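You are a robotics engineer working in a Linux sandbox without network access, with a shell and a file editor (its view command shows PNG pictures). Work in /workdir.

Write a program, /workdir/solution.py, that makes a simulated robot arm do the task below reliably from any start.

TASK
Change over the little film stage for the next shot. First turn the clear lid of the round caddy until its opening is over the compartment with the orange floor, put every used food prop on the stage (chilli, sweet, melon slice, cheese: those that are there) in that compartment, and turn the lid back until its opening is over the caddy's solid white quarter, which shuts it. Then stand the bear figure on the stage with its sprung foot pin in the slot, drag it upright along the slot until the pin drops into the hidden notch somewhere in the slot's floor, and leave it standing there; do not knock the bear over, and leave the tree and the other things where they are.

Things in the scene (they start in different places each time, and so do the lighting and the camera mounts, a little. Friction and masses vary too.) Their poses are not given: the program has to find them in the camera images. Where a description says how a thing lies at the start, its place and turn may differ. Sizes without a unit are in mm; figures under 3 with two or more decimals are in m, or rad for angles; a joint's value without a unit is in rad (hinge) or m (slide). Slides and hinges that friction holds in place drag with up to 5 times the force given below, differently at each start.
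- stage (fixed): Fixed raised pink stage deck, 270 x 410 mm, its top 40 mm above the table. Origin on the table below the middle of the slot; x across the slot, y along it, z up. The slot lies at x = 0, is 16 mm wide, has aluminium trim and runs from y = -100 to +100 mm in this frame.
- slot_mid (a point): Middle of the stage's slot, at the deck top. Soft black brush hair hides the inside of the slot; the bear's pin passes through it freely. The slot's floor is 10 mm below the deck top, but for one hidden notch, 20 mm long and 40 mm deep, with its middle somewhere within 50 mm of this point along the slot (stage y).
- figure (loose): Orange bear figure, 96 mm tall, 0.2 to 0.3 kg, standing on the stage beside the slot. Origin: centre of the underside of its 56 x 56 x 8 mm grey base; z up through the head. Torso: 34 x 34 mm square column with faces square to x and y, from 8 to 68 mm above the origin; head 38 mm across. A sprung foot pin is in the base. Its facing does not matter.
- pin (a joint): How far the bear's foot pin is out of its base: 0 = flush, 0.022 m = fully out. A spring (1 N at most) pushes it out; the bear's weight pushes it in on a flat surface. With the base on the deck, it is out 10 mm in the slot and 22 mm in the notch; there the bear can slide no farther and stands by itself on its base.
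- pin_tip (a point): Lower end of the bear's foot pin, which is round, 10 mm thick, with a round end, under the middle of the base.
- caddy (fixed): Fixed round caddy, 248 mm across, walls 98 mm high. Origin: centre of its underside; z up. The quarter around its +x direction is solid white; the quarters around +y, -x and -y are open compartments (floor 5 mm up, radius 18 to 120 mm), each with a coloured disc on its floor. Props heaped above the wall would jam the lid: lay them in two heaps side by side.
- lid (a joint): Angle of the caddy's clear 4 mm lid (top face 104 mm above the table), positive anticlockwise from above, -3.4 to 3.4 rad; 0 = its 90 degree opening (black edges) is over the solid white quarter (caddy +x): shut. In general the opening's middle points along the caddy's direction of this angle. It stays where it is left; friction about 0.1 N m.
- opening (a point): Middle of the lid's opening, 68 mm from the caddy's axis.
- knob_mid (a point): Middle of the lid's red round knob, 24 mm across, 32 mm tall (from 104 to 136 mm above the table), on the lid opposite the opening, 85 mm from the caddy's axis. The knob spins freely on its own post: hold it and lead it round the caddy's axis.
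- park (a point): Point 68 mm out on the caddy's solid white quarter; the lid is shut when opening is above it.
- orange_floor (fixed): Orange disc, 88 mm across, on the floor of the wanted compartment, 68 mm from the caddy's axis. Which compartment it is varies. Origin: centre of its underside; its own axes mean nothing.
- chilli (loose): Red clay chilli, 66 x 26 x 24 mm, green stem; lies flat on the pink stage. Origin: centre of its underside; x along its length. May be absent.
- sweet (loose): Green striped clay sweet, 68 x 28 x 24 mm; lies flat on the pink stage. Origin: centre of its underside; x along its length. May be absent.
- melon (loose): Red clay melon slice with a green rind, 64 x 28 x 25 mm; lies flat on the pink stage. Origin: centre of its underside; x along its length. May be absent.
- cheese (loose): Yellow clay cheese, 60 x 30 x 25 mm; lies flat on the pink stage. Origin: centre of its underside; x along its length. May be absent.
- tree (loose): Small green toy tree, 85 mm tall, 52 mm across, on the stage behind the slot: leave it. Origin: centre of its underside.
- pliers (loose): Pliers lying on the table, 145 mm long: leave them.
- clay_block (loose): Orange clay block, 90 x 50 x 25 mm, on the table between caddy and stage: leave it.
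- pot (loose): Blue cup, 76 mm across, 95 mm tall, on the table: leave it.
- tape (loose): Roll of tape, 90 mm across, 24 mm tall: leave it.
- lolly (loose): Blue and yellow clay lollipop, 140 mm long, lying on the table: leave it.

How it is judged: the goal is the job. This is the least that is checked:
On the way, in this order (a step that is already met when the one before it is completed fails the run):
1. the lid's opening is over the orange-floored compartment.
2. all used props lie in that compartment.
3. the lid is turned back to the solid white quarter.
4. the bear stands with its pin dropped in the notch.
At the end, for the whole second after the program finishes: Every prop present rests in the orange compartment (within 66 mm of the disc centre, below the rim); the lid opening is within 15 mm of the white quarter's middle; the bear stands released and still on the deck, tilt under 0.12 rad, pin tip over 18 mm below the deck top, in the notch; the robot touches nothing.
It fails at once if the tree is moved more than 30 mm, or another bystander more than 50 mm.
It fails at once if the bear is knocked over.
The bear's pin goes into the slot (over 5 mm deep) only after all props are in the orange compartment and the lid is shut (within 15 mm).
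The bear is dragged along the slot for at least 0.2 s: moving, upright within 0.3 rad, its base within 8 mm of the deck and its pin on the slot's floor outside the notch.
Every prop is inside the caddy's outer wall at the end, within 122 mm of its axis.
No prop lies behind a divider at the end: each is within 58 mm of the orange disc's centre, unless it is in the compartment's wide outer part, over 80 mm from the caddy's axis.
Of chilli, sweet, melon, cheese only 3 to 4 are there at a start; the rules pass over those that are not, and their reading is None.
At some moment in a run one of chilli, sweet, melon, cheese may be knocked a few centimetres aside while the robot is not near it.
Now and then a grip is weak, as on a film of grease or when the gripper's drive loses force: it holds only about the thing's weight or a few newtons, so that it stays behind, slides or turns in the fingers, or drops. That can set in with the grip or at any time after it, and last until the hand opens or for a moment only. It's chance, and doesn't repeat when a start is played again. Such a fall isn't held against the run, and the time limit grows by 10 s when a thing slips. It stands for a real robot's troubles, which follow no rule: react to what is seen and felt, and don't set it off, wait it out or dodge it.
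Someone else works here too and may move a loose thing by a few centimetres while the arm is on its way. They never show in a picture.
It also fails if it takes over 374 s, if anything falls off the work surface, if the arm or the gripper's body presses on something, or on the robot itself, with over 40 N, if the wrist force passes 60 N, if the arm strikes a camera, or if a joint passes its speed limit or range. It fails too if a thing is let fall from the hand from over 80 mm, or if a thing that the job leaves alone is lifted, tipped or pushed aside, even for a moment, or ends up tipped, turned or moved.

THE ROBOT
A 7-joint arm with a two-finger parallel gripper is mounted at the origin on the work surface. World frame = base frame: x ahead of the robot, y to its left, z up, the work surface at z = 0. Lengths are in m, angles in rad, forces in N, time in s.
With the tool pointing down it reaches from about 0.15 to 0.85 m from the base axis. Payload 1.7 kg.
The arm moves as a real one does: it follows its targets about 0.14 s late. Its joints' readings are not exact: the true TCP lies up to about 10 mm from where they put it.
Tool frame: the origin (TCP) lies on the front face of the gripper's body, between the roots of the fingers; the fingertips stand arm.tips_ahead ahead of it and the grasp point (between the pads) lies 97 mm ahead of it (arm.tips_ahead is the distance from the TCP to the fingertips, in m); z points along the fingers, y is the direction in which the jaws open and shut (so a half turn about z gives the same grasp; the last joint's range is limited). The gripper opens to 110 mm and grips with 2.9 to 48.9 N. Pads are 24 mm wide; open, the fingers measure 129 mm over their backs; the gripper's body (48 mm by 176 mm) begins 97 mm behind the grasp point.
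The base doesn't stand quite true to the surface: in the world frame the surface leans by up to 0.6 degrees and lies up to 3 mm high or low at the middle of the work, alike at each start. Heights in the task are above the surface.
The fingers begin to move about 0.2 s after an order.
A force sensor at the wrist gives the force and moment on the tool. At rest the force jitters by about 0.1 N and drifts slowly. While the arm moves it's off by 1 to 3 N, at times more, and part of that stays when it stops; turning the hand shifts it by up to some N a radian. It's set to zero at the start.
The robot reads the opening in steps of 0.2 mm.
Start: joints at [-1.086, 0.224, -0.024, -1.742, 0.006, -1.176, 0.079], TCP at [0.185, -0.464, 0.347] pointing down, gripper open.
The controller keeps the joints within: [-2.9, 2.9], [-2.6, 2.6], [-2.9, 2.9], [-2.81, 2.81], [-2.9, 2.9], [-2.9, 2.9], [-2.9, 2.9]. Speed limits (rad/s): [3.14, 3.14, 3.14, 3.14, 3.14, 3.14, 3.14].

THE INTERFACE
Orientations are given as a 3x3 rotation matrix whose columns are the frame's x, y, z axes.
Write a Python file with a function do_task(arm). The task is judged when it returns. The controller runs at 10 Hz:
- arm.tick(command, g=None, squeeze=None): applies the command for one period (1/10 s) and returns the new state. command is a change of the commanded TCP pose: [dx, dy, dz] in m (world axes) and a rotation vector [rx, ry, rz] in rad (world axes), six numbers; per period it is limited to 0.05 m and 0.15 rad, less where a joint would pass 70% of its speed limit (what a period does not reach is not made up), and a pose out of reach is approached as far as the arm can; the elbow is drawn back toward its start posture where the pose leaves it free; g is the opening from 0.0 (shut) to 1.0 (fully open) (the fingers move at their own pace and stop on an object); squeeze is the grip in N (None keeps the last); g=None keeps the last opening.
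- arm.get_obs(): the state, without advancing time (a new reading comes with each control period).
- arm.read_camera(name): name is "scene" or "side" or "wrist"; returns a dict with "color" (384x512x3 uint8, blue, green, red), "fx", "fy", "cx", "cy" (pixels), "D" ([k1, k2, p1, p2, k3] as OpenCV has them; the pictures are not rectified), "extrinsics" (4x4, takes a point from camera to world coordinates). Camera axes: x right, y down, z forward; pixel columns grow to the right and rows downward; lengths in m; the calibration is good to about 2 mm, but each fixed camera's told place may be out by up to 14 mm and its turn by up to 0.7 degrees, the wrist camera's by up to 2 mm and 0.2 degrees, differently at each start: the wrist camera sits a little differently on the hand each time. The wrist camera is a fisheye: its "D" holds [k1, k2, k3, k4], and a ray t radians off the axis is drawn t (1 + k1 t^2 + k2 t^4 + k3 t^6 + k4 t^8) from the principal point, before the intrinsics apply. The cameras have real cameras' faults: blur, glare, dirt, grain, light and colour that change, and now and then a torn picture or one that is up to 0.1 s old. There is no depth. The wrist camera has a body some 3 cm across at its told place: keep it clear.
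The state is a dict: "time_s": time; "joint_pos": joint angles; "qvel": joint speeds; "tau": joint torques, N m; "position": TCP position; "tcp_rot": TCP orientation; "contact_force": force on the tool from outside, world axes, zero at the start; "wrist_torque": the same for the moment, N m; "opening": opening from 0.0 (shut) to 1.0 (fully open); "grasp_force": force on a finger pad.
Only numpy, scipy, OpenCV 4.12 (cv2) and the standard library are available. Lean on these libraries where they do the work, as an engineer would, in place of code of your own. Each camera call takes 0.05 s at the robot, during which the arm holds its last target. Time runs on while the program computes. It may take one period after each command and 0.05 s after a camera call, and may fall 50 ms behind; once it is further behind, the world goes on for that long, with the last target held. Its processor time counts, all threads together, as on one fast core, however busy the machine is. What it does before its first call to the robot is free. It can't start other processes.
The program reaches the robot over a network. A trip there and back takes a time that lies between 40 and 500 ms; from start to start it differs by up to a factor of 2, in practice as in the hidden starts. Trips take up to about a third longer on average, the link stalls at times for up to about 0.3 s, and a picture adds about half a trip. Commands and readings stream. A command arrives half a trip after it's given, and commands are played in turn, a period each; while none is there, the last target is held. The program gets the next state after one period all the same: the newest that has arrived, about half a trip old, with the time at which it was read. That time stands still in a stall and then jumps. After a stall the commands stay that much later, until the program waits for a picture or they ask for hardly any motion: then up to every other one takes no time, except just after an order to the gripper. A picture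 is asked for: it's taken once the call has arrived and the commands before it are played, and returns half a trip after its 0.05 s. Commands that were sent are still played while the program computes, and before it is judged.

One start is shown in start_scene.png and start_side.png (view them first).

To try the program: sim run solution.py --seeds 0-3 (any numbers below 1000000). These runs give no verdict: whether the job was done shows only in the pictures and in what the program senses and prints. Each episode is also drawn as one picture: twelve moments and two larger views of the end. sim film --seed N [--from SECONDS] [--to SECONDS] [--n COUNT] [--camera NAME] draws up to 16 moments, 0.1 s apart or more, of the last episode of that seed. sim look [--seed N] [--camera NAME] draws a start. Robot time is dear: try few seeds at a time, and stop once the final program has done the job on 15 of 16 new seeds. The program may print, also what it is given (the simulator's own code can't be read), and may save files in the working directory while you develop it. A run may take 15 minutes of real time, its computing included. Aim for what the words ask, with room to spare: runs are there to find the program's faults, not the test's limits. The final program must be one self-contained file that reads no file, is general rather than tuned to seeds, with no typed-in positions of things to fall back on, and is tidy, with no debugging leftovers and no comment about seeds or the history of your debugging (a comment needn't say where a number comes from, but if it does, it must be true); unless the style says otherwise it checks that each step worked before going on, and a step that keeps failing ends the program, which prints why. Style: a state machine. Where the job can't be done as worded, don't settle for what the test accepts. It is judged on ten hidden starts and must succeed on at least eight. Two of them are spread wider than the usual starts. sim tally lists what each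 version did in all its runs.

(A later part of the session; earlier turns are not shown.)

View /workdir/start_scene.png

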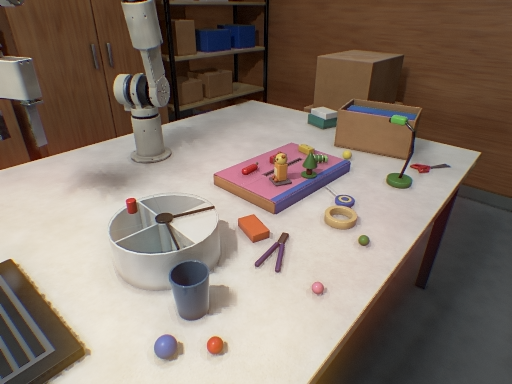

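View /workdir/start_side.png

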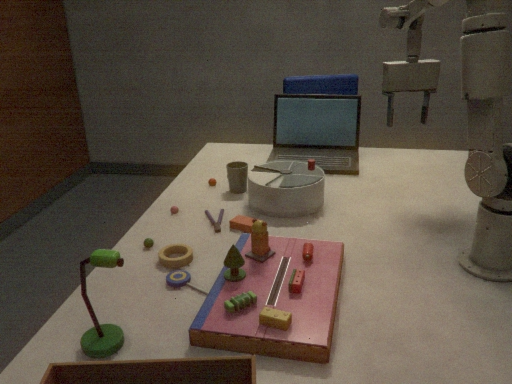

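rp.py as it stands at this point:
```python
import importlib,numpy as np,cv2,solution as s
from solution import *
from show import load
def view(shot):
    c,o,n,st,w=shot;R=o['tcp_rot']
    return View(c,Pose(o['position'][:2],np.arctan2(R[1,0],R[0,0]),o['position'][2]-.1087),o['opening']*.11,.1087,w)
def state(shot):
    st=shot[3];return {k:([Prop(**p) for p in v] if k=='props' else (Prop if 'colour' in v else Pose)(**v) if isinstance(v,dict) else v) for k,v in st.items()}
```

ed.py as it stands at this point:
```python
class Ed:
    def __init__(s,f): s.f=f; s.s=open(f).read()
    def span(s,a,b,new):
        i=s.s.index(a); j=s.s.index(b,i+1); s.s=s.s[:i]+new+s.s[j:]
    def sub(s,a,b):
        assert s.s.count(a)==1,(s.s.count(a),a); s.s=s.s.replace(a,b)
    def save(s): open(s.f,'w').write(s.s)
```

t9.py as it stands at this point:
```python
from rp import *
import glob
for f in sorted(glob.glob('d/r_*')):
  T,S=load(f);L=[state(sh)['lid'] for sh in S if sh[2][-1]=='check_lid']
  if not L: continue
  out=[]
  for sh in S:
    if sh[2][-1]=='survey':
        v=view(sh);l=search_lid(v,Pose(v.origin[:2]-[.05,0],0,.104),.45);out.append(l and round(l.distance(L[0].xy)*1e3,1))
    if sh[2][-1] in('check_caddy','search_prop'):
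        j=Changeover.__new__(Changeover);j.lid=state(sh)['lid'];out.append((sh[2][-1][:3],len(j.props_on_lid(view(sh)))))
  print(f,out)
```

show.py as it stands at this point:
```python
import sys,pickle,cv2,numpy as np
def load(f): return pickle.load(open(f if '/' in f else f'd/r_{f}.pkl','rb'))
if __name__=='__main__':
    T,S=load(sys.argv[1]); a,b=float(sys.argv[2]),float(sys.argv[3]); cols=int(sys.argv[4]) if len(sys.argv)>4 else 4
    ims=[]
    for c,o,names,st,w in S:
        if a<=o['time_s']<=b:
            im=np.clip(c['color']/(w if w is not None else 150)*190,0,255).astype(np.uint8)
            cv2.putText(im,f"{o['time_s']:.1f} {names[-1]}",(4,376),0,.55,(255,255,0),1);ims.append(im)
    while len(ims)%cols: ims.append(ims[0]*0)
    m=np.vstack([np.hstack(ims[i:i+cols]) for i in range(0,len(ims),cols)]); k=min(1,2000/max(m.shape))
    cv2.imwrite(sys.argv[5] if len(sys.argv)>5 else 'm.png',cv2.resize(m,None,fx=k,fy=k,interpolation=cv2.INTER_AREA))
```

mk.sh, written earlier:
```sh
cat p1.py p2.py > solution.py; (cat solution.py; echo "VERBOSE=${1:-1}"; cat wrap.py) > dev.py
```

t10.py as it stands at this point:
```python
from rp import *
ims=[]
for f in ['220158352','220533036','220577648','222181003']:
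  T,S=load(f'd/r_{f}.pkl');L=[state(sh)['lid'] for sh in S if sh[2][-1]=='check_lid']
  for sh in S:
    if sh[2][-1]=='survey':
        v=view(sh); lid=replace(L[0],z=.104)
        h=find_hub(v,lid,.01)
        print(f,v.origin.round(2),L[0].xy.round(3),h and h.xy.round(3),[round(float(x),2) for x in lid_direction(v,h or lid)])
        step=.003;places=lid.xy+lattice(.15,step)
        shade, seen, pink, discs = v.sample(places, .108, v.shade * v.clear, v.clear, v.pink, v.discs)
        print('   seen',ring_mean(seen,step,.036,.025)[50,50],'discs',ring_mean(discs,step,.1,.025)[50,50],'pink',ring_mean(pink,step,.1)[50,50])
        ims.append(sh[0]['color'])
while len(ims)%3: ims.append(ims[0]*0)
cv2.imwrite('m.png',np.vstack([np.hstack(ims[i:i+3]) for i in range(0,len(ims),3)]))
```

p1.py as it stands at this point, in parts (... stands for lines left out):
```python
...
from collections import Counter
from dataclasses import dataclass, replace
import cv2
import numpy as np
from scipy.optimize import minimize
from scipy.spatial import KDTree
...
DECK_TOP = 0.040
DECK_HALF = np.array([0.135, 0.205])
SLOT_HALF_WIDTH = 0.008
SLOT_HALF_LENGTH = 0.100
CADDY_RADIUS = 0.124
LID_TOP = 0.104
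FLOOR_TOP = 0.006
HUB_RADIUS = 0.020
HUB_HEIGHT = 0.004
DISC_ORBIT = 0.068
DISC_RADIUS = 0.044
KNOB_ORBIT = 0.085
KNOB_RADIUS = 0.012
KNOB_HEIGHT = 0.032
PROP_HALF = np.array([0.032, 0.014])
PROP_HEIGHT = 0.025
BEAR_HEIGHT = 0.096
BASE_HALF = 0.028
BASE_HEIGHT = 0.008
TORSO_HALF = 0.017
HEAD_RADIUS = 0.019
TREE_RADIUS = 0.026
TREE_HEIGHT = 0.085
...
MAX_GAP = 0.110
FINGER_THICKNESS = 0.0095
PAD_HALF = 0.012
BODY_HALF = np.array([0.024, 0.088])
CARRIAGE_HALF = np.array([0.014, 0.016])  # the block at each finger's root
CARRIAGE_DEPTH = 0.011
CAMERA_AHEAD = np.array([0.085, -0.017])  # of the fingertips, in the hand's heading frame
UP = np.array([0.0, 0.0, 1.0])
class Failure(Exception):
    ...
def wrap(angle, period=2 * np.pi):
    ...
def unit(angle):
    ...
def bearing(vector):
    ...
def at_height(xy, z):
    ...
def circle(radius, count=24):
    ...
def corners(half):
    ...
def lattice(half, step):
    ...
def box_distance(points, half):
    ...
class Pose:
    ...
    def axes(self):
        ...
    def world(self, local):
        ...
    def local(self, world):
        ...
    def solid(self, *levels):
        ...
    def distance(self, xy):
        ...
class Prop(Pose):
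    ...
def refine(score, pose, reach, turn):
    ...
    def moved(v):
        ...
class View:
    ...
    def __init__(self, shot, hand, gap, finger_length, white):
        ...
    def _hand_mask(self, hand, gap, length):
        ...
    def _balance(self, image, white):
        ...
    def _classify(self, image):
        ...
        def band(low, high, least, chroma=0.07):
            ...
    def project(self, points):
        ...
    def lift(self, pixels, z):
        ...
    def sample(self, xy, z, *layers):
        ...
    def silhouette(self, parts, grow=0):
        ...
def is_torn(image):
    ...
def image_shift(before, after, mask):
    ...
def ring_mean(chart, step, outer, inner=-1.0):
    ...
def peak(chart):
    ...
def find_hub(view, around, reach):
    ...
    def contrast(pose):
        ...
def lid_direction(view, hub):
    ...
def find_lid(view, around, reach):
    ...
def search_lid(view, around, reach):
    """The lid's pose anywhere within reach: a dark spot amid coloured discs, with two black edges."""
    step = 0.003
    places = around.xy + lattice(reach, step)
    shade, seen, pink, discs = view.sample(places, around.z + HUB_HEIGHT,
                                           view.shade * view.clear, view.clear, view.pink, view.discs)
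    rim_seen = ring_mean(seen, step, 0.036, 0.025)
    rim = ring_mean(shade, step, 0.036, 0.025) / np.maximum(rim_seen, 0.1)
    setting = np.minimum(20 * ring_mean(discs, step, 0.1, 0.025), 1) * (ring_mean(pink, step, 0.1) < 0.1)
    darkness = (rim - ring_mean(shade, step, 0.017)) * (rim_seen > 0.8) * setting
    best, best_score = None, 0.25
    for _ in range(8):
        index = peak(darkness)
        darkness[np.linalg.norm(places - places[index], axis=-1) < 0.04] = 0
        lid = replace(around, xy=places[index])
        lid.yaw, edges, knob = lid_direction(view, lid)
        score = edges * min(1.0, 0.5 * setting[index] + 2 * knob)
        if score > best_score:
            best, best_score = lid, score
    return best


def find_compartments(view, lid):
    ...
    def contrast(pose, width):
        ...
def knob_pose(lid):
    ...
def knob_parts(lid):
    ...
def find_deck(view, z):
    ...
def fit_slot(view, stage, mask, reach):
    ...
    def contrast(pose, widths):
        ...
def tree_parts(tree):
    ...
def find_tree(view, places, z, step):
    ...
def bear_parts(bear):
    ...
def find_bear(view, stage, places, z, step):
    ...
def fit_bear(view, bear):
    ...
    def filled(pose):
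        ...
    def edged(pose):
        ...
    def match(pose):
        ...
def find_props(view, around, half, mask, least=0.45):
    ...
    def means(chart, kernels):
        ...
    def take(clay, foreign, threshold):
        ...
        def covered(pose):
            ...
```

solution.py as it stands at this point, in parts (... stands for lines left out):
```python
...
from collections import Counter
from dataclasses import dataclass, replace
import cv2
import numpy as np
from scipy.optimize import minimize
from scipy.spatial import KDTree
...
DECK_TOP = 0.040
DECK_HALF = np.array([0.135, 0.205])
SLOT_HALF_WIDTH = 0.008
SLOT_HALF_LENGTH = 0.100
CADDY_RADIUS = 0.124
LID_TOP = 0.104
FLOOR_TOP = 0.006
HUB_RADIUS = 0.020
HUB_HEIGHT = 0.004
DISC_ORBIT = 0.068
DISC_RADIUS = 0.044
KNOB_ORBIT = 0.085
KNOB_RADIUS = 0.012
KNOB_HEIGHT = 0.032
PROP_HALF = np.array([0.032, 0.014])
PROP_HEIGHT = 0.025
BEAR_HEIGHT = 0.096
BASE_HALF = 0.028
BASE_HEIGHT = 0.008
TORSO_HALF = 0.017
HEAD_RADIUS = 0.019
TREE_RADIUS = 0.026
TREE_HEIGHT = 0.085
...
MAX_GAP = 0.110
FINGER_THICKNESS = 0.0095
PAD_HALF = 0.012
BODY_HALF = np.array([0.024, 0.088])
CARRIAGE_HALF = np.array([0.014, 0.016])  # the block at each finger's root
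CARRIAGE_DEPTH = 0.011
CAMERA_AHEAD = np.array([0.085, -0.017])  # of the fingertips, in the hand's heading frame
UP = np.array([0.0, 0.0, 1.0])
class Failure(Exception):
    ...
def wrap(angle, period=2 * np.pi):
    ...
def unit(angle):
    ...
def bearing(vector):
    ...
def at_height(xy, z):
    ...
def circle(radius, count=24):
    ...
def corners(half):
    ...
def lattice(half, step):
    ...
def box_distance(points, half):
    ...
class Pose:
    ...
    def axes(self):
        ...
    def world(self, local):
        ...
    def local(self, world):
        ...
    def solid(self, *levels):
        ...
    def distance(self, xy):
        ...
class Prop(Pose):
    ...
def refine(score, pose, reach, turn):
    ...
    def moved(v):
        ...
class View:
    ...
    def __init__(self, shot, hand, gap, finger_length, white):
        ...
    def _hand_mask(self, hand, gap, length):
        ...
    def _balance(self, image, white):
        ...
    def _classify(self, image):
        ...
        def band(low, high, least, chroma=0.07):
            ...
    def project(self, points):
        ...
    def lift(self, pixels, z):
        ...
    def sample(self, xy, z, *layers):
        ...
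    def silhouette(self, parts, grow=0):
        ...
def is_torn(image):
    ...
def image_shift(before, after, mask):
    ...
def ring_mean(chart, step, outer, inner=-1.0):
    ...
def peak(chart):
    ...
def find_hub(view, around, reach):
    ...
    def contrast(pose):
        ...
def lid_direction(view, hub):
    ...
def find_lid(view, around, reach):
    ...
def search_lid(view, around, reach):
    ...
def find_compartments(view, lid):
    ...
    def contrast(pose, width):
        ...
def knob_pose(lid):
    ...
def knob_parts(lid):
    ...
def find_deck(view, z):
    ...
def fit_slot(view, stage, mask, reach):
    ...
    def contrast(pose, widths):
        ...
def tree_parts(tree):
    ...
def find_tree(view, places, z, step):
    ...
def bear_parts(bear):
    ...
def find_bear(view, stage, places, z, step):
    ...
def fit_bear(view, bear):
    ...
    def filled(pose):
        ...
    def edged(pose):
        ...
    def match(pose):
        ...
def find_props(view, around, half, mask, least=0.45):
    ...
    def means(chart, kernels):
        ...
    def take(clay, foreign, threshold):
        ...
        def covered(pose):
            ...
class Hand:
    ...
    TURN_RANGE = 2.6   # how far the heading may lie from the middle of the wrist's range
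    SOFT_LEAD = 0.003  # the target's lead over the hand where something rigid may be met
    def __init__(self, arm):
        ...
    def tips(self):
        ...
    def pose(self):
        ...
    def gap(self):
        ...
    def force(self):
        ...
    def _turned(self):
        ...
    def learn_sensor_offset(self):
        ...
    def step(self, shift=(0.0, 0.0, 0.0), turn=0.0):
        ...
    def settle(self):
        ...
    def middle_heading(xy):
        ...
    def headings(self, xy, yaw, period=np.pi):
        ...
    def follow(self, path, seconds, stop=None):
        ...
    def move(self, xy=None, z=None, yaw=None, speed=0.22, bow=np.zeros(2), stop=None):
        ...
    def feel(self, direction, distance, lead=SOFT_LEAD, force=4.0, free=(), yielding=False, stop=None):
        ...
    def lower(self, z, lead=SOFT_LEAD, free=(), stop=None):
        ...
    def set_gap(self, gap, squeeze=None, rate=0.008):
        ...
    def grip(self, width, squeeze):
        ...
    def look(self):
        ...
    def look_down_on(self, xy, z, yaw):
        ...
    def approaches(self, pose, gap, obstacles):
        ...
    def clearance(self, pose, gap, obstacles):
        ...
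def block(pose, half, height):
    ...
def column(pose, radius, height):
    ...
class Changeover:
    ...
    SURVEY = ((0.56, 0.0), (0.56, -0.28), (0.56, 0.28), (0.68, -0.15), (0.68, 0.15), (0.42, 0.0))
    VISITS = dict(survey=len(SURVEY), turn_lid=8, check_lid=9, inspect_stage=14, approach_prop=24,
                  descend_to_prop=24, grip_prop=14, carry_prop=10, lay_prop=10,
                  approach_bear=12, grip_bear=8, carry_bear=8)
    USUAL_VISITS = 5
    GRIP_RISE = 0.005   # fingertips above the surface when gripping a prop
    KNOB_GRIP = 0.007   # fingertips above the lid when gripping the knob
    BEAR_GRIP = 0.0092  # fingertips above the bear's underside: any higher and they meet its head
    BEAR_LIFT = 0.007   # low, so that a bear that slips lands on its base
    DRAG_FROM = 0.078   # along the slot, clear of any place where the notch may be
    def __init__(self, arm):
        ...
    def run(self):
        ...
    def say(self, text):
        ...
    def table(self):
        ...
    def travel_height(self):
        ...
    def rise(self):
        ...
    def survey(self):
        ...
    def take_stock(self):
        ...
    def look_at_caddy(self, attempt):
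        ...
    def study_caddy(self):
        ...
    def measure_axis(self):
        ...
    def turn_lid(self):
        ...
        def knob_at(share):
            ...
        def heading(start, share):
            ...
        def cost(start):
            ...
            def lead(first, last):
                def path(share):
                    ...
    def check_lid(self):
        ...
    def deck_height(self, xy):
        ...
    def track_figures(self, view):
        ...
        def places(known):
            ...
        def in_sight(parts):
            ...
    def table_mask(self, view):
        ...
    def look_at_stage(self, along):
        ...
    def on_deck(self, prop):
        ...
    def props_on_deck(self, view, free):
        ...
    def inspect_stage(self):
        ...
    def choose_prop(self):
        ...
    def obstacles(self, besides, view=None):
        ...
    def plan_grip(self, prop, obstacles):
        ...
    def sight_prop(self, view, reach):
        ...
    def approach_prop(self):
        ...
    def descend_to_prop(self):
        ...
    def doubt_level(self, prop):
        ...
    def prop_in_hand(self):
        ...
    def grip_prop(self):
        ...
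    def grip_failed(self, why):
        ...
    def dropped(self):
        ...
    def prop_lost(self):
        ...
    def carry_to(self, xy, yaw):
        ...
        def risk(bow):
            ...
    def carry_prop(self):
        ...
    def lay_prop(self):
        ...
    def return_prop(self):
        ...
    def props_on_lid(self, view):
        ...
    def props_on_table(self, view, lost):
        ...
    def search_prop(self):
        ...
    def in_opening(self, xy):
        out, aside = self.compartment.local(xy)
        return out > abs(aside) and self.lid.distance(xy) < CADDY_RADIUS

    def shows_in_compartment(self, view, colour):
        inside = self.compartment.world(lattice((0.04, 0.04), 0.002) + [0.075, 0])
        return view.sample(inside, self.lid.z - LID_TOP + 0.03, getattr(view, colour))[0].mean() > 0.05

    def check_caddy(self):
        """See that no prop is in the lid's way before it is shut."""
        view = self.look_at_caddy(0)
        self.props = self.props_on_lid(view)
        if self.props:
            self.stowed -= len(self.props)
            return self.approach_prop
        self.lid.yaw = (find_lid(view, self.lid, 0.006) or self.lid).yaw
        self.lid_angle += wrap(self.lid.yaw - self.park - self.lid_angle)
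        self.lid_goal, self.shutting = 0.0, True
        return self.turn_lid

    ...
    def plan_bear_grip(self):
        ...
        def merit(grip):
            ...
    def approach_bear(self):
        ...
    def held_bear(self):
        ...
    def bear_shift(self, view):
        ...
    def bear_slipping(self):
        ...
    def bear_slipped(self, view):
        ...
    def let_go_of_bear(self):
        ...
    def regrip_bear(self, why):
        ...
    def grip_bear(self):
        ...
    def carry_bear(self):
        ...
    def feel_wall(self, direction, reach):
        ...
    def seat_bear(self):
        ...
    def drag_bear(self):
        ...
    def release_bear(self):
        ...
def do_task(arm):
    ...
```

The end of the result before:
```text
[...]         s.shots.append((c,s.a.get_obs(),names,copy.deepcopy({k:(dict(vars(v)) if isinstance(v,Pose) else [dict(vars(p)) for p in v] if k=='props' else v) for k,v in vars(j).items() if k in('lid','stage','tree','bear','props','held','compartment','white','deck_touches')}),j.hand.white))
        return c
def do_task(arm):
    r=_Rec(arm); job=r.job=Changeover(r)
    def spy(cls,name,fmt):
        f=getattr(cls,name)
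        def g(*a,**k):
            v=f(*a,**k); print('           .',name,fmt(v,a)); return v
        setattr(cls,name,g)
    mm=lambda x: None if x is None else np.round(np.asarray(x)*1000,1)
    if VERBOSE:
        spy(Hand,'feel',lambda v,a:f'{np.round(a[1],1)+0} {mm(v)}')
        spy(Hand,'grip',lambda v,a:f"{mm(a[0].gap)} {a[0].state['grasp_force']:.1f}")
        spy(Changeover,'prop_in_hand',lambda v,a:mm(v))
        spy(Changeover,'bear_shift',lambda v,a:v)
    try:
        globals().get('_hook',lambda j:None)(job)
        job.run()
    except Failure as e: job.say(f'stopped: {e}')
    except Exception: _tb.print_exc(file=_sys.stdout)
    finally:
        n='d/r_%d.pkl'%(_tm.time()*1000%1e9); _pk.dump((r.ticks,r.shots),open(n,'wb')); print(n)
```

```bash
cd /workdir && cat > t10.py <<'E'
from rp import *
for f in ['220158352','220577648']:
  T,S=load(f'd/r_{f}.pkl');L=[state(sh)['lid'] for sh in S if sh[2][-1]=='check_lid']
  sh=S[0];v=view(sh);around=Pose(v.origin[:2]-[.05,0],0,.104)
  step=.003;places=around.xy+lattice(.5,step)
  shade, seen, pink, discs = v.sample(places, .108, v.shade * v.clear, v.clear, v.pink, v.discs)
  rim_seen = ring_mean(seen, step, 0.036, 0.025)
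  rim = ring_mean(shade, step, 0.036, 0.025) / np.maximum(rim_seen, 0.1)
  setting = np.minimum(20 * ring_mean(discs, step, 0.1, 0.025), 1) * (ring_mean(pink, step, 0.1) < 0.1)
  darkness = (rim - ring_mean(shade, step, 0.017)) * (rim_seen > 0.8) * setting
  print(L[0].xy)
  for _ in range(10):
    i=peak(darkness);d=darkness[i];darkness[np.linalg.norm(places - places[i], axis=-1) < 0.04] = 0
    print(places[i].round(3),round(d,2),round(setting[i],2),np.round(lid_direction(v,replace(around,xy=places[i])),2))
E
python3 t10.py
```

```text
[ 0.45479888 -0.33643302]
[ 0.455 -0.329] 0.44 1.0 [0.22 0.18 0.  ]
[ 0.437 -0.264] 0.41 1.0 [-0.4   0.16  0.  ]
[ 0.653 -0.096] 0.35 1.0 [0.28 0.23 0.  ]
[ 0.611 -0.096] 0.31 1.0 [0.94 0.14 0.  ]
[ 0.369 -0.276] 0.24 0.98 [-0.82  0.16  0.  ]
[ 0.464 -0.168] 0.23 0.93 [-1.93  0.17  0.  ]
[ 0.533 -0.377] 0.19 0.63 [1.87 0.23 0.  ]
[ 0.473 -0.425] 0.17 0.62 [3.08 0.13 0.  ]
[ 0.428 -0.186] 0.17 0.93 [-0.65  0.12  0.  ]
[ 0.587 -0.308] 0.16 0.49 [2.74 0.11 0.  ]
[ 0.45061404 -0.37253324]
[ 0.452 -0.363] 0.76 0.98 [-0.07  0.22  0.  ]
[ 0.452 -0.27 ] 0.4 1.0 [-2.12  0.11  0.  ]
[ 0.554 -0.366] 0.25 0.85 [2.66 0.1  0.  ]
[ 0.536 -0.306] 0.25 1.0 [-2.04  0.13  0.  ]
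[ 0.449 -0.204] 0.22 0.99 [-1.05  0.12  0.  ]
[ 0.647 -0.093] 0.18 1.0 [1.83 0.21 0.  ]
[ 0.512 -0.363] 0.16 1.0 [-2.28  0.15  0.  ]
[ 0.5   -0.222] 0.15 1.0 [-2.63  0.13  0.  ]
[ 0.593 -0.111] 0.1 1.0 [1.88 0.11 0.  ]
[ 0.413 -0.285] 0.1 1.0 [-0.32  0.15  0.  ]
```

```bash
cd /workdir && cat > e.py <<'E'
from ed import Ed
e=Ed('p1.py')
e.sub("        lid = replace(around, xy=places[index])\n","        guess = replace(around, xy=places[index])\n        lid = find_hub(view, guess, 0.006) or guess\n")
e.save()
E
python3 e.py && sh mk.sh && time python3 t9.py
(cat dev.py; sed -n '/^def _hook/,$p' inj_old.py) > inj.py; sim run inj.py --seeds 12 | grep -v '^ *\. feel' > i12.txt; cat i12.txt
```

```text
d/r_218283221.pkl [6.6, ('che', 0)]
d/r_219014897.pkl [4.5, ('che', 0)]
d/r_219050897.pkl [3.5, ('che', 0)]
d/r_219059491.pkl [3.5, ('che', 0)]
d/r_219157032.pkl [4.2, ('che', 0)]
d/r_219713325.pkl [3.1, ('che', 0)]
d/r_219726660.pkl [2.0, ('che', 0)]
d/r_219777253.pkl [3.5, ('sea', 0), ('che', 0)]
d/r_220152547.pkl [4.9, ('che', 0)]
d/r_220158352.pkl [4.4, 5.4, ('sea', 0), ('che', 0)]
d/r_220167939.pkl [3.2, ('che', 0)]
d/r_220194008.pkl [1.7, ('che', 0)]
d/r_220513052.pkl [1.1, ('che', 0)]
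d/r_220533036.pkl [None, 3.3, ('che', 0)]
d/r_220577648.pkl [4.8, ('che', 0)]
d/r_220601257.pkl [1.8, ('sea', 0), ('che', 0)]
d/r_221434568.pkl [0.9, ('sea', 0), ('sea', 0)]
d/r_221648080.pkl [4.4, ('sea', 1), ('sea', 0), ('che', 0)]
d/r_222181003.pkl [None, 3.2, ('sea', 0)]
d/r_222212099.pkl [1.0, ('sea', 0), ('sea', 0), ('sea', 0)]
seed 12: ran (181.29 s, 5.32 s of it while the program computed)
  peaks (forces smoothed over 0.04 s; joint_speed as a share of its limit): {'wrist_N': 26.46, 'joint_speed': 0.46}; upsets: ['sweet knocked at 14.7 s']
  printed:
       0.0 s  survey
       3.4 s  take_stock
       7.6 s  props: yellow, red, red, green
    mode 1
       7.6 s  survey
      10.4 s  study_caddy
      12.3 s  measure_axis
      19.9 s  turn_lid
               . grip 23.8 12.0
      32.6 s  check_lid
      34.7 s  the lid is 1.3 degrees from its goal
      34.7 s  inspect_stage
      37.1 s  4 on the stage, 0 missing, 0 put away
      37.1 s  approach_prop
      39.3 s  descend_to_prop
      41.5 s  grip_prop
               . grip 29.9 14.9
               . prop_in_hand 1.4
      51.5 s  carry_prop
    INJECT put [ 0.47262221 -0.14494483] 0.010708210116158016
      70.4 s  the prop has slipped out
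      70.4 s  inspect_stage
      75.7 s  3 on the stage, 1 missing, 0 put away
      75.7 s  search_prop
      80.3 s  approach_prop
      82.6 s  descend_to_prop
      85.3 s  the prop seems to have moved
      85.3 s  approach_prop
      87.9 s  descend_to_prop
      90.7 s  grip_prop
               . grip 59.8 15.0
               . prop_in_hand -7.7
     100.3 s  carry_prop
     103.2 s  lay_prop
     120.5 s  approach_prop
     123.4 s  descend_to_prop
     125.4 s  grip_prop
               . grip 27.0 14.9
               . prop_in_hand -23.3
     133.9 s  the prop is not held well
     137.9 s  approach_prop
     139.7 s  descend_to_prop
     141.6 s  grip_prop
               . grip 27.0 14.9
               . prop_in_hand -0.2
     149.6 s  carry_prop
    INJECT drop in
     158.7 s  the prop has slipped out
     158.7 s  inspect_stage
     163.8 s  2 on the stage, 1 missing, 1 put away
     163.8 s  search_prop
     179.6 s  stopped: a red prop is missing and cannot be found
    d/r_222828214.pkl
seed 12 drawn, picture: /workdir/pics/film_33_12.png
1 run

real	0m13.657s
user	0m13.925s
sys	0m0.428s
```

```bash
cd /workdir && python3 show.py 222828214 70 180 4
```

View /workdir/m.png

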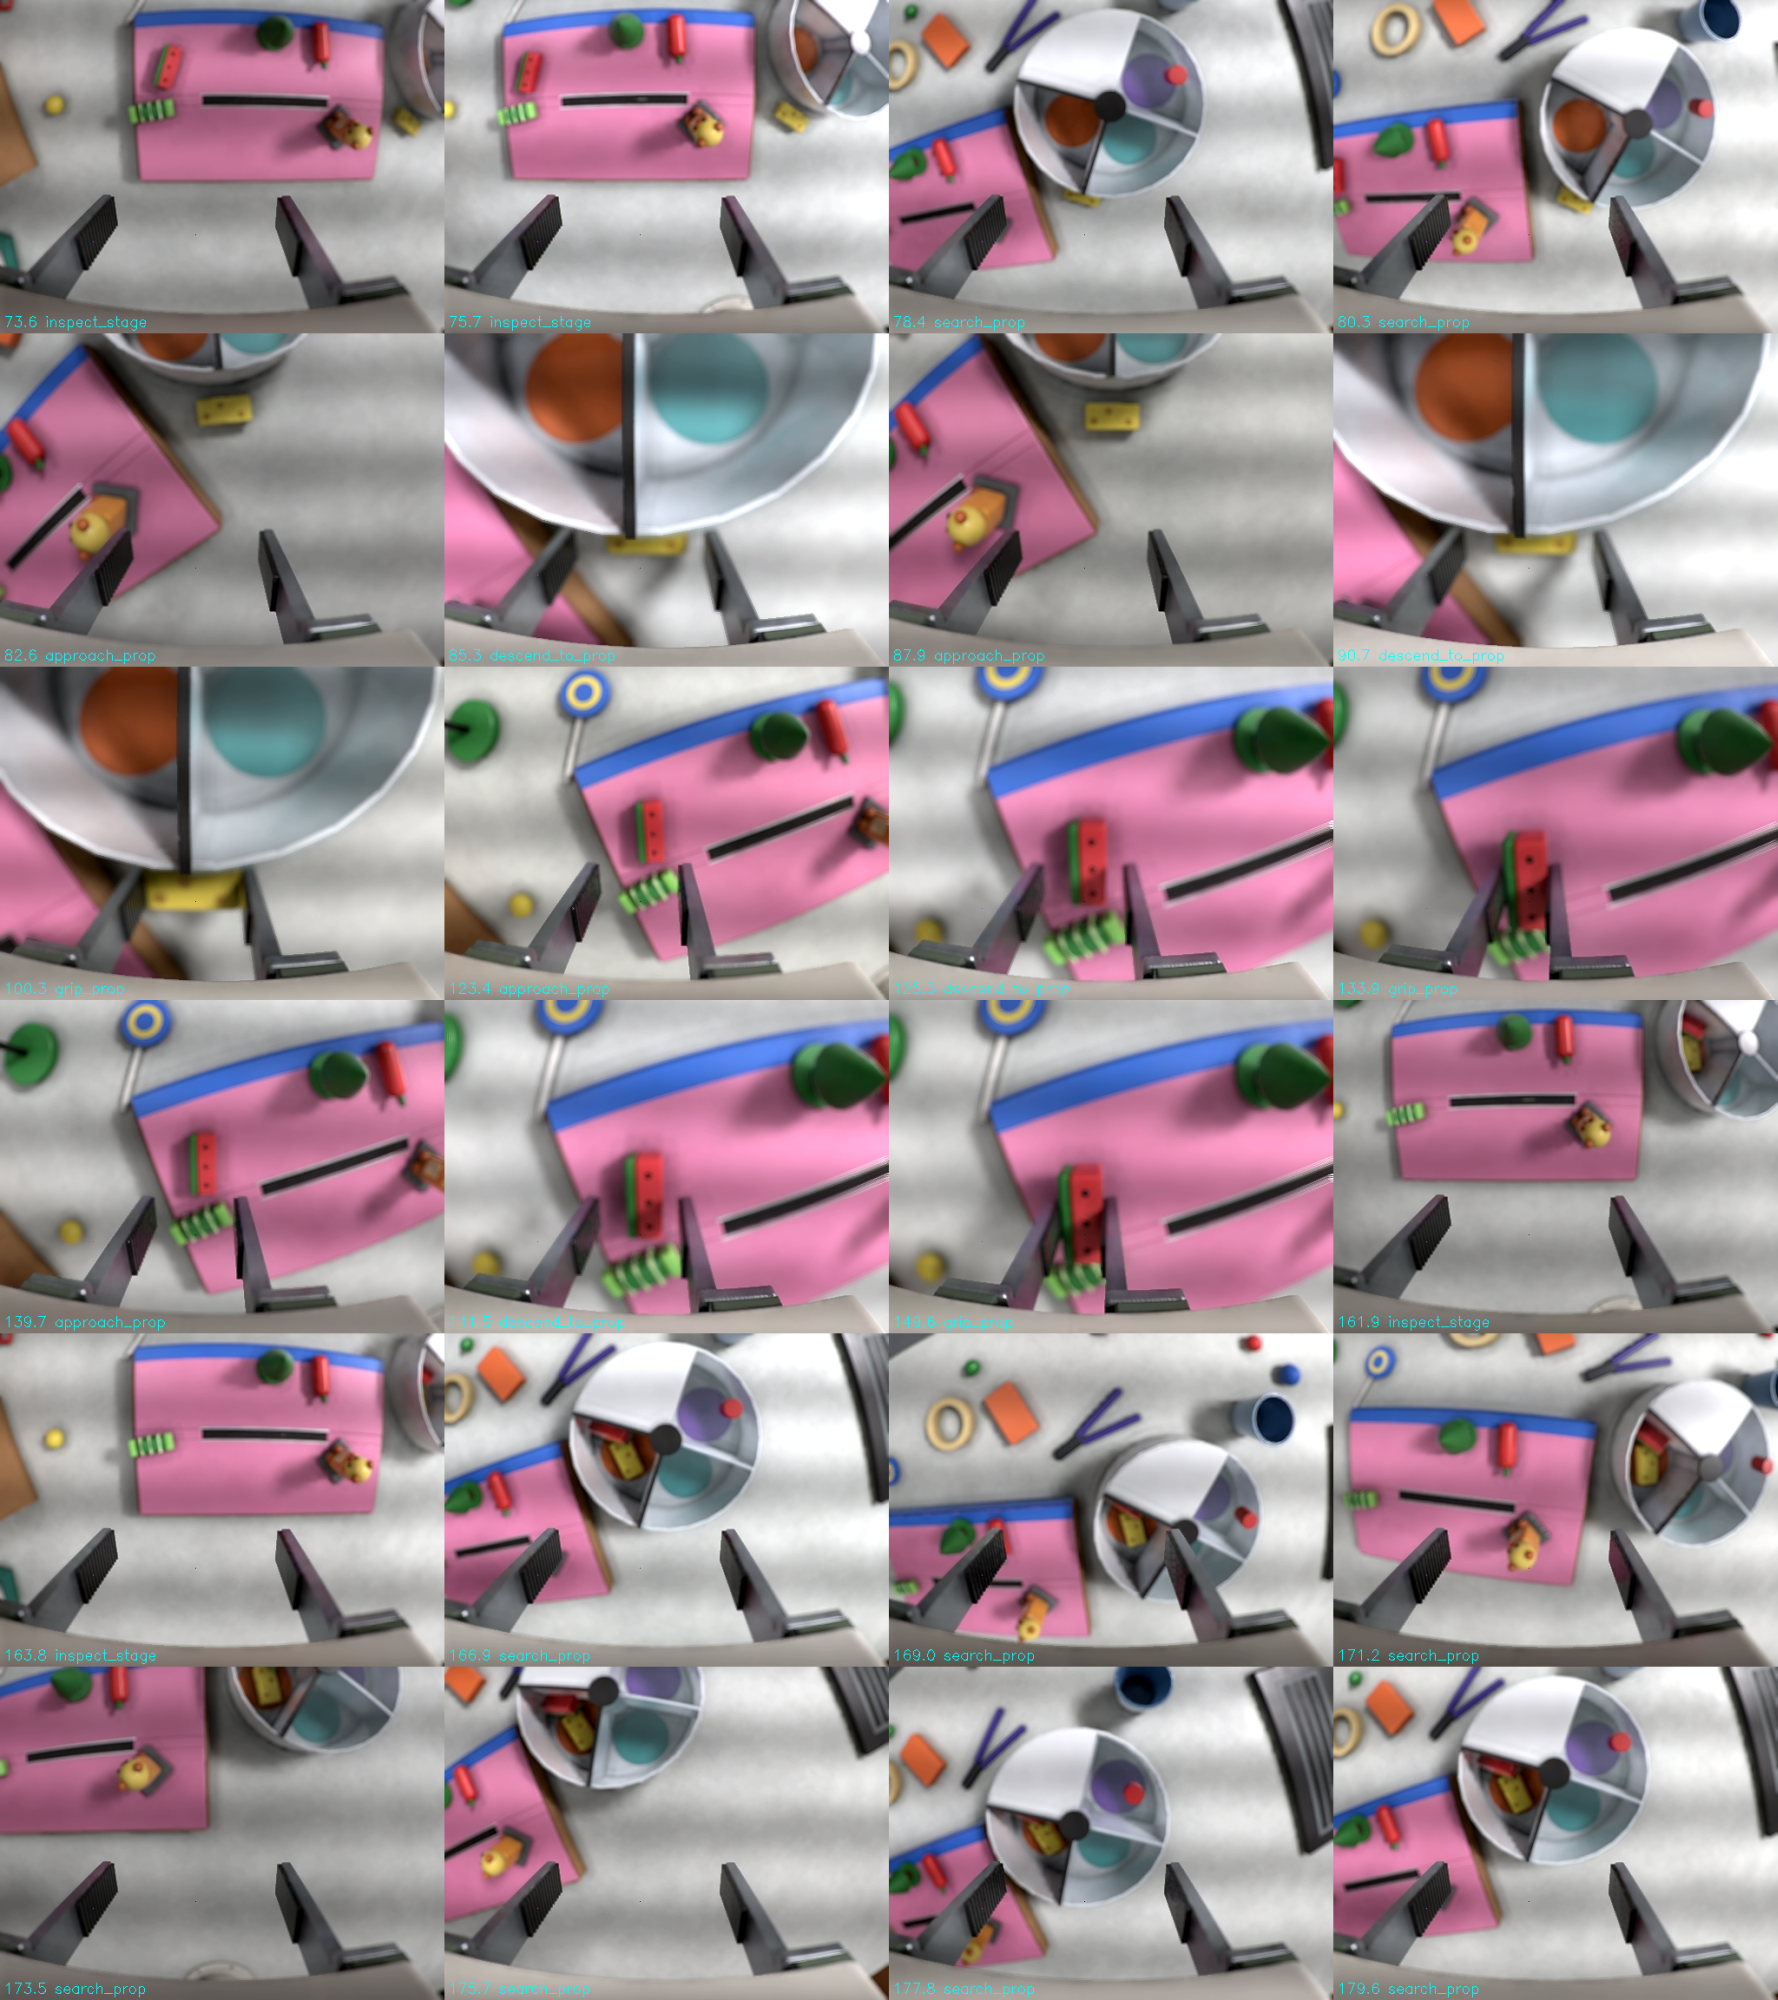

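```bash
cd /workdir && cat > t11.py <<'E'
from rp import *
import glob
for f in sorted(glob.glob('d/r_*'))[-12:]:
  T,S=load(f)
  for sh in S:
    if sh[2][-1] in('check_caddy','search_prop','check_lid'):
        v=view(sh);st=state(sh);c=st['compartment'];lid=st['lid']
        if lid.distance(v.origin[:2])>.06: continue
        inside=c.world(np.linspace(.03,.115,30)[:,None,None]*unit(np.linspace(-.75,.75,40)))
        print(f,round(sh[1]['time_s']),sh[2][-1],[round(float(x.mean()),3) for x in v.sample(inside,lid.z-LID_TOP+.03,v.red,v.yellow,v.green)])
E
python3 t11.py
```

```text
d/r_220158352.pkl 41 check_lid [0.002, 0.0, 0.0]
d/r_220158352.pkl 144 check_caddy [0.161, 0.021, 0.208]
d/r_220158352.pkl 160 check_lid [0.158, 0.002, 0.187]
d/r_220167939.pkl 35 check_lid [0.004, 0.0, 0.0]
d/r_220167939.pkl 149 check_caddy [0.001, 0.196, 0.222]
d/r_220167939.pkl 166 check_lid [0.016, 0.139, 0.211]
d/r_220194008.pkl 39 check_lid [0.008, 0.0, 0.0]
d/r_220194008.pkl 159 check_caddy [0.173, 0.018, 0.28]
d/r_220194008.pkl 179 check_lid [0.118, 0.0, 0.222]
d/r_220513052.pkl 34 check_lid [0.001, 0.0, 0.0]
d/r_220513052.pkl 145 check_caddy [0.139, 0.204, 0.053]
d/r_220513052.pkl 162 check_lid [0.121, 0.159, 0.065]
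d/r_220533036.pkl 36 check_lid [0.001, 0.0, 0.0]
d/r_220533036.pkl 155 check_caddy [0.149, 0.017, 0.204]
d/r_220533036.pkl 171 check_lid [0.116, 0.0, 0.213]
d/r_220577648.pkl 32 check_lid [0.001, 0.0, 0.0]
d/r_220577648.pkl 149 check_caddy [0.144, 0.017, 0.252]
d/r_220577648.pkl 164 check_lid [0.14, 0.0, 0.24]
d/r_220601257.pkl 37 check_lid [0.0, 0.0, 0.0]
d/r_220601257.pkl 177 check_caddy [0.303, 0.011, 0.05]
d/r_220601257.pkl 192 check_lid [0.263, 0.0, 0.052]
d/r_221434568.pkl 34 check_lid [0.0, 0.0, 0.0]
d/r_221434568.pkl 76 search_prop [0.0, 0.0, 0.0]
d/r_221648080.pkl 35 check_lid [0.0, 0.0, 0.0]
d/r_221648080.pkl 70 search_prop [0.0, 0.0, 0.0]
d/r_221648080.pkl 195 check_caddy [0.0, 0.232, 0.169]
d/r_221648080.pkl 209 check_lid [0.0, 0.218, 0.184]
d/r_222181003.pkl 35 check_lid [0.0, 0.0, 0.0]
d/r_222181003.pkl 79 search_prop [0.001, 0.0, 0.0]
d/r_222212099.pkl 34 check_lid [0.0, 0.0, 0.0]
d/r_222212099.pkl 75 search_prop [0.001, 0.0, 0.0]
d/r_222212099.pkl 138 search_prop [0.045, 0.022, 0.206]
d/r_222828214.pkl 35 check_lid [0.0, 0.0, 0.0]
d/r_222828214.pkl 78 search_prop [0.001, 0.0, 0.0]
d/r_222828214.pkl 167 search_prop [0.068, 0.19, 0.0]
d/r_222828214.pkl 180 search_prop [0.065, 0.189, 0.0]
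```

```bash
cd /workdir && cat > e.py <<'E'
from ed import Ed
e=Ed('p2.py')
e.span("        inside = self.compartment.world(lattice((0.04","    def check_caddy","""        inside = self.compartment.world(np.linspace(0.03, 0.115, 30)[:, None, None] * unit(np.linspace(-0.75, 0.75, 40)))
        return view.sample(inside, self.lid.z - LID_TOP + 0.03, getattr(view, colour))[0].mean() > 0.025

""")
e.sub("        inside = self.compartment.world(np.linspace(0.03, 0.115, 30)[:, None, None] * unit(np.linspace(-0.75, 0.75, 40)))\n","        wedge = np.linspace(0.03, 0.115, 30)[:, None, None] * unit(np.linspace(-0.75, 0.75, 40))\n        inside = self.compartment.world(wedge)\n")
e.save()
E
python3 e.py && sh mk.sh
(cat dev.py; sed -n '/^def _hook/,$p' inj_old.py) > inj.py; sim run inj.py --seeds 12  > i12.txt; awk '$1+0>150||f{f=1;print}' i12.txt; head -3 i12.txt
```

```text
     159.3 s  approach_prop
     162.2 s  descend_to_prop
     164.2 s  grip_prop
               . feel [ 0.  0. -1.] [617.9 276.8  52.6]
               . grip 27.0 14.9
               . prop_in_hand 1.0
     172.2 s  carry_prop
               . feel [ 0.  0. -1.] None
    INJECT drop in
     181.4 s  the prop has slipped out
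     181.4 s  inspect_stage
     186.5 s  2 on the stage, 1 missing, 1 put away
     186.5 s  search_prop
     189.5 s  the missing prop lies in the compartment
     189.5 s  approach_prop
     192.0 s  descend_to_prop
     193.6 s  grip_prop
               . feel [ 0.  0. -1.] [623.   39.3  50.8]
               . grip 26.0 14.8
               . prop_in_hand 4.2
     205.4 s  carry_prop
     207.7 s  lay_prop
               . feel [ 0.  0. -1.] None
               . feel [ 0.  0. -1.] [ 567.5 -166.2   44.3]
     221.5 s  approach_prop
     224.6 s  descend_to_prop
     226.7 s  grip_prop
               . feel [ 0.  0. -1.] [559.4 314.8  52.4]
               . grip 28.0 15.0
               . prop_in_hand 0.7
     235.0 s  carry_prop
     238.1 s  lay_prop
               . feel [ 0.  0. -1.] None
               . feel [ 0.  0. -1.] [ 605.7 -166.6   39.8]
     252.8 s  inspect_stage
     257.6 s  0 on the stage, 0 missing, 4 put away
     257.6 s  check_caddy
     260.0 s  turn_lid
               . feel [ 0.  0. -1.] [ 600.9 -329.1  113.8]
               . grip 23.8 12.0
     274.1 s  check_lid
     275.7 s  the lid is -0.2 degrees from its goal
     275.7 s  approach_bear
     280.9 s  grip_bear
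               . feel [ 0.  0. -1.] None
               . feel [ 0.  0. -1.] [489.   22.5  56.7]
               . grip 33.8 34.5
     293.6 s  carry_bear
               . bear_shift 0.0
               . bear_shift 0.0
               . bear_shift 0.0
     297.7 s  seat_bear
               . feel [ 1.  -0.2  0. ] None
               . feel [ 0.  0. -1.] [532.6  62.5  58.1]
               . feel [ 1.  -0.2  0. ] [535.6  62.3  58.8]
               . feel [-1.   0.2  0. ] [528.4  63.4  59.6]
     309.0 s  drag_bear
               . feel [0.2 1.  0. ] [535.2  82.2  59.4]
     312.0 s  the bear has slipped
               . feel [ 0.  0. -1.] [535.2  82.2  58.2]
     317.0 s  approach_bear
     322.4 s  grip_bear
               . feel [ 0.  0. -1.] None
               . feel [ 0.  0. -1.] [537.3  95.8  57.8]
               . grip 33.8 31.2
     334.3 s  carry_bear
               . bear_shift 0.0
     335.4 s  seat_bear
               . feel [ 1.  -0.2  0. ] None
               . feel [ 0.  0. -1.] [537.2  96.   58.4]
               . feel [ 1.  -0.2  0. ] [539.6  95.1  59.1]
               . feel [-1.   0.2  0. ] [532.4  96.2  59.8]
     343.8 s  drag_bear
               . feel [0.2 1.  0. ] [539.  114.2  59.6]
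               . feel [-0.2 -1.   0. ] [537.2 103.2  59.6]
     350.1 s  the pin is caught, with 11 mm of play
     350.3 s  release_bear
               . feel [ 0.  0. -1.] [538.5 108.7  58.5]
     356.3 s  done: the props are shut away and the bear stands in the notch
    d/r_223452915.pkl
seed 12 drawn, picture: /workdir/pics/film_34_12.png
1 run
seed 12: ran (357.97 s, 4.85 s of it while the program computed)
  peaks (forces smoothed over 0.04 s; joint_speed as a share of its limit): {'wrist_N': 28.76, 'joint_speed': 0.44}; upsets: ['sweet knocked at 14.7 s']
  printed:
```

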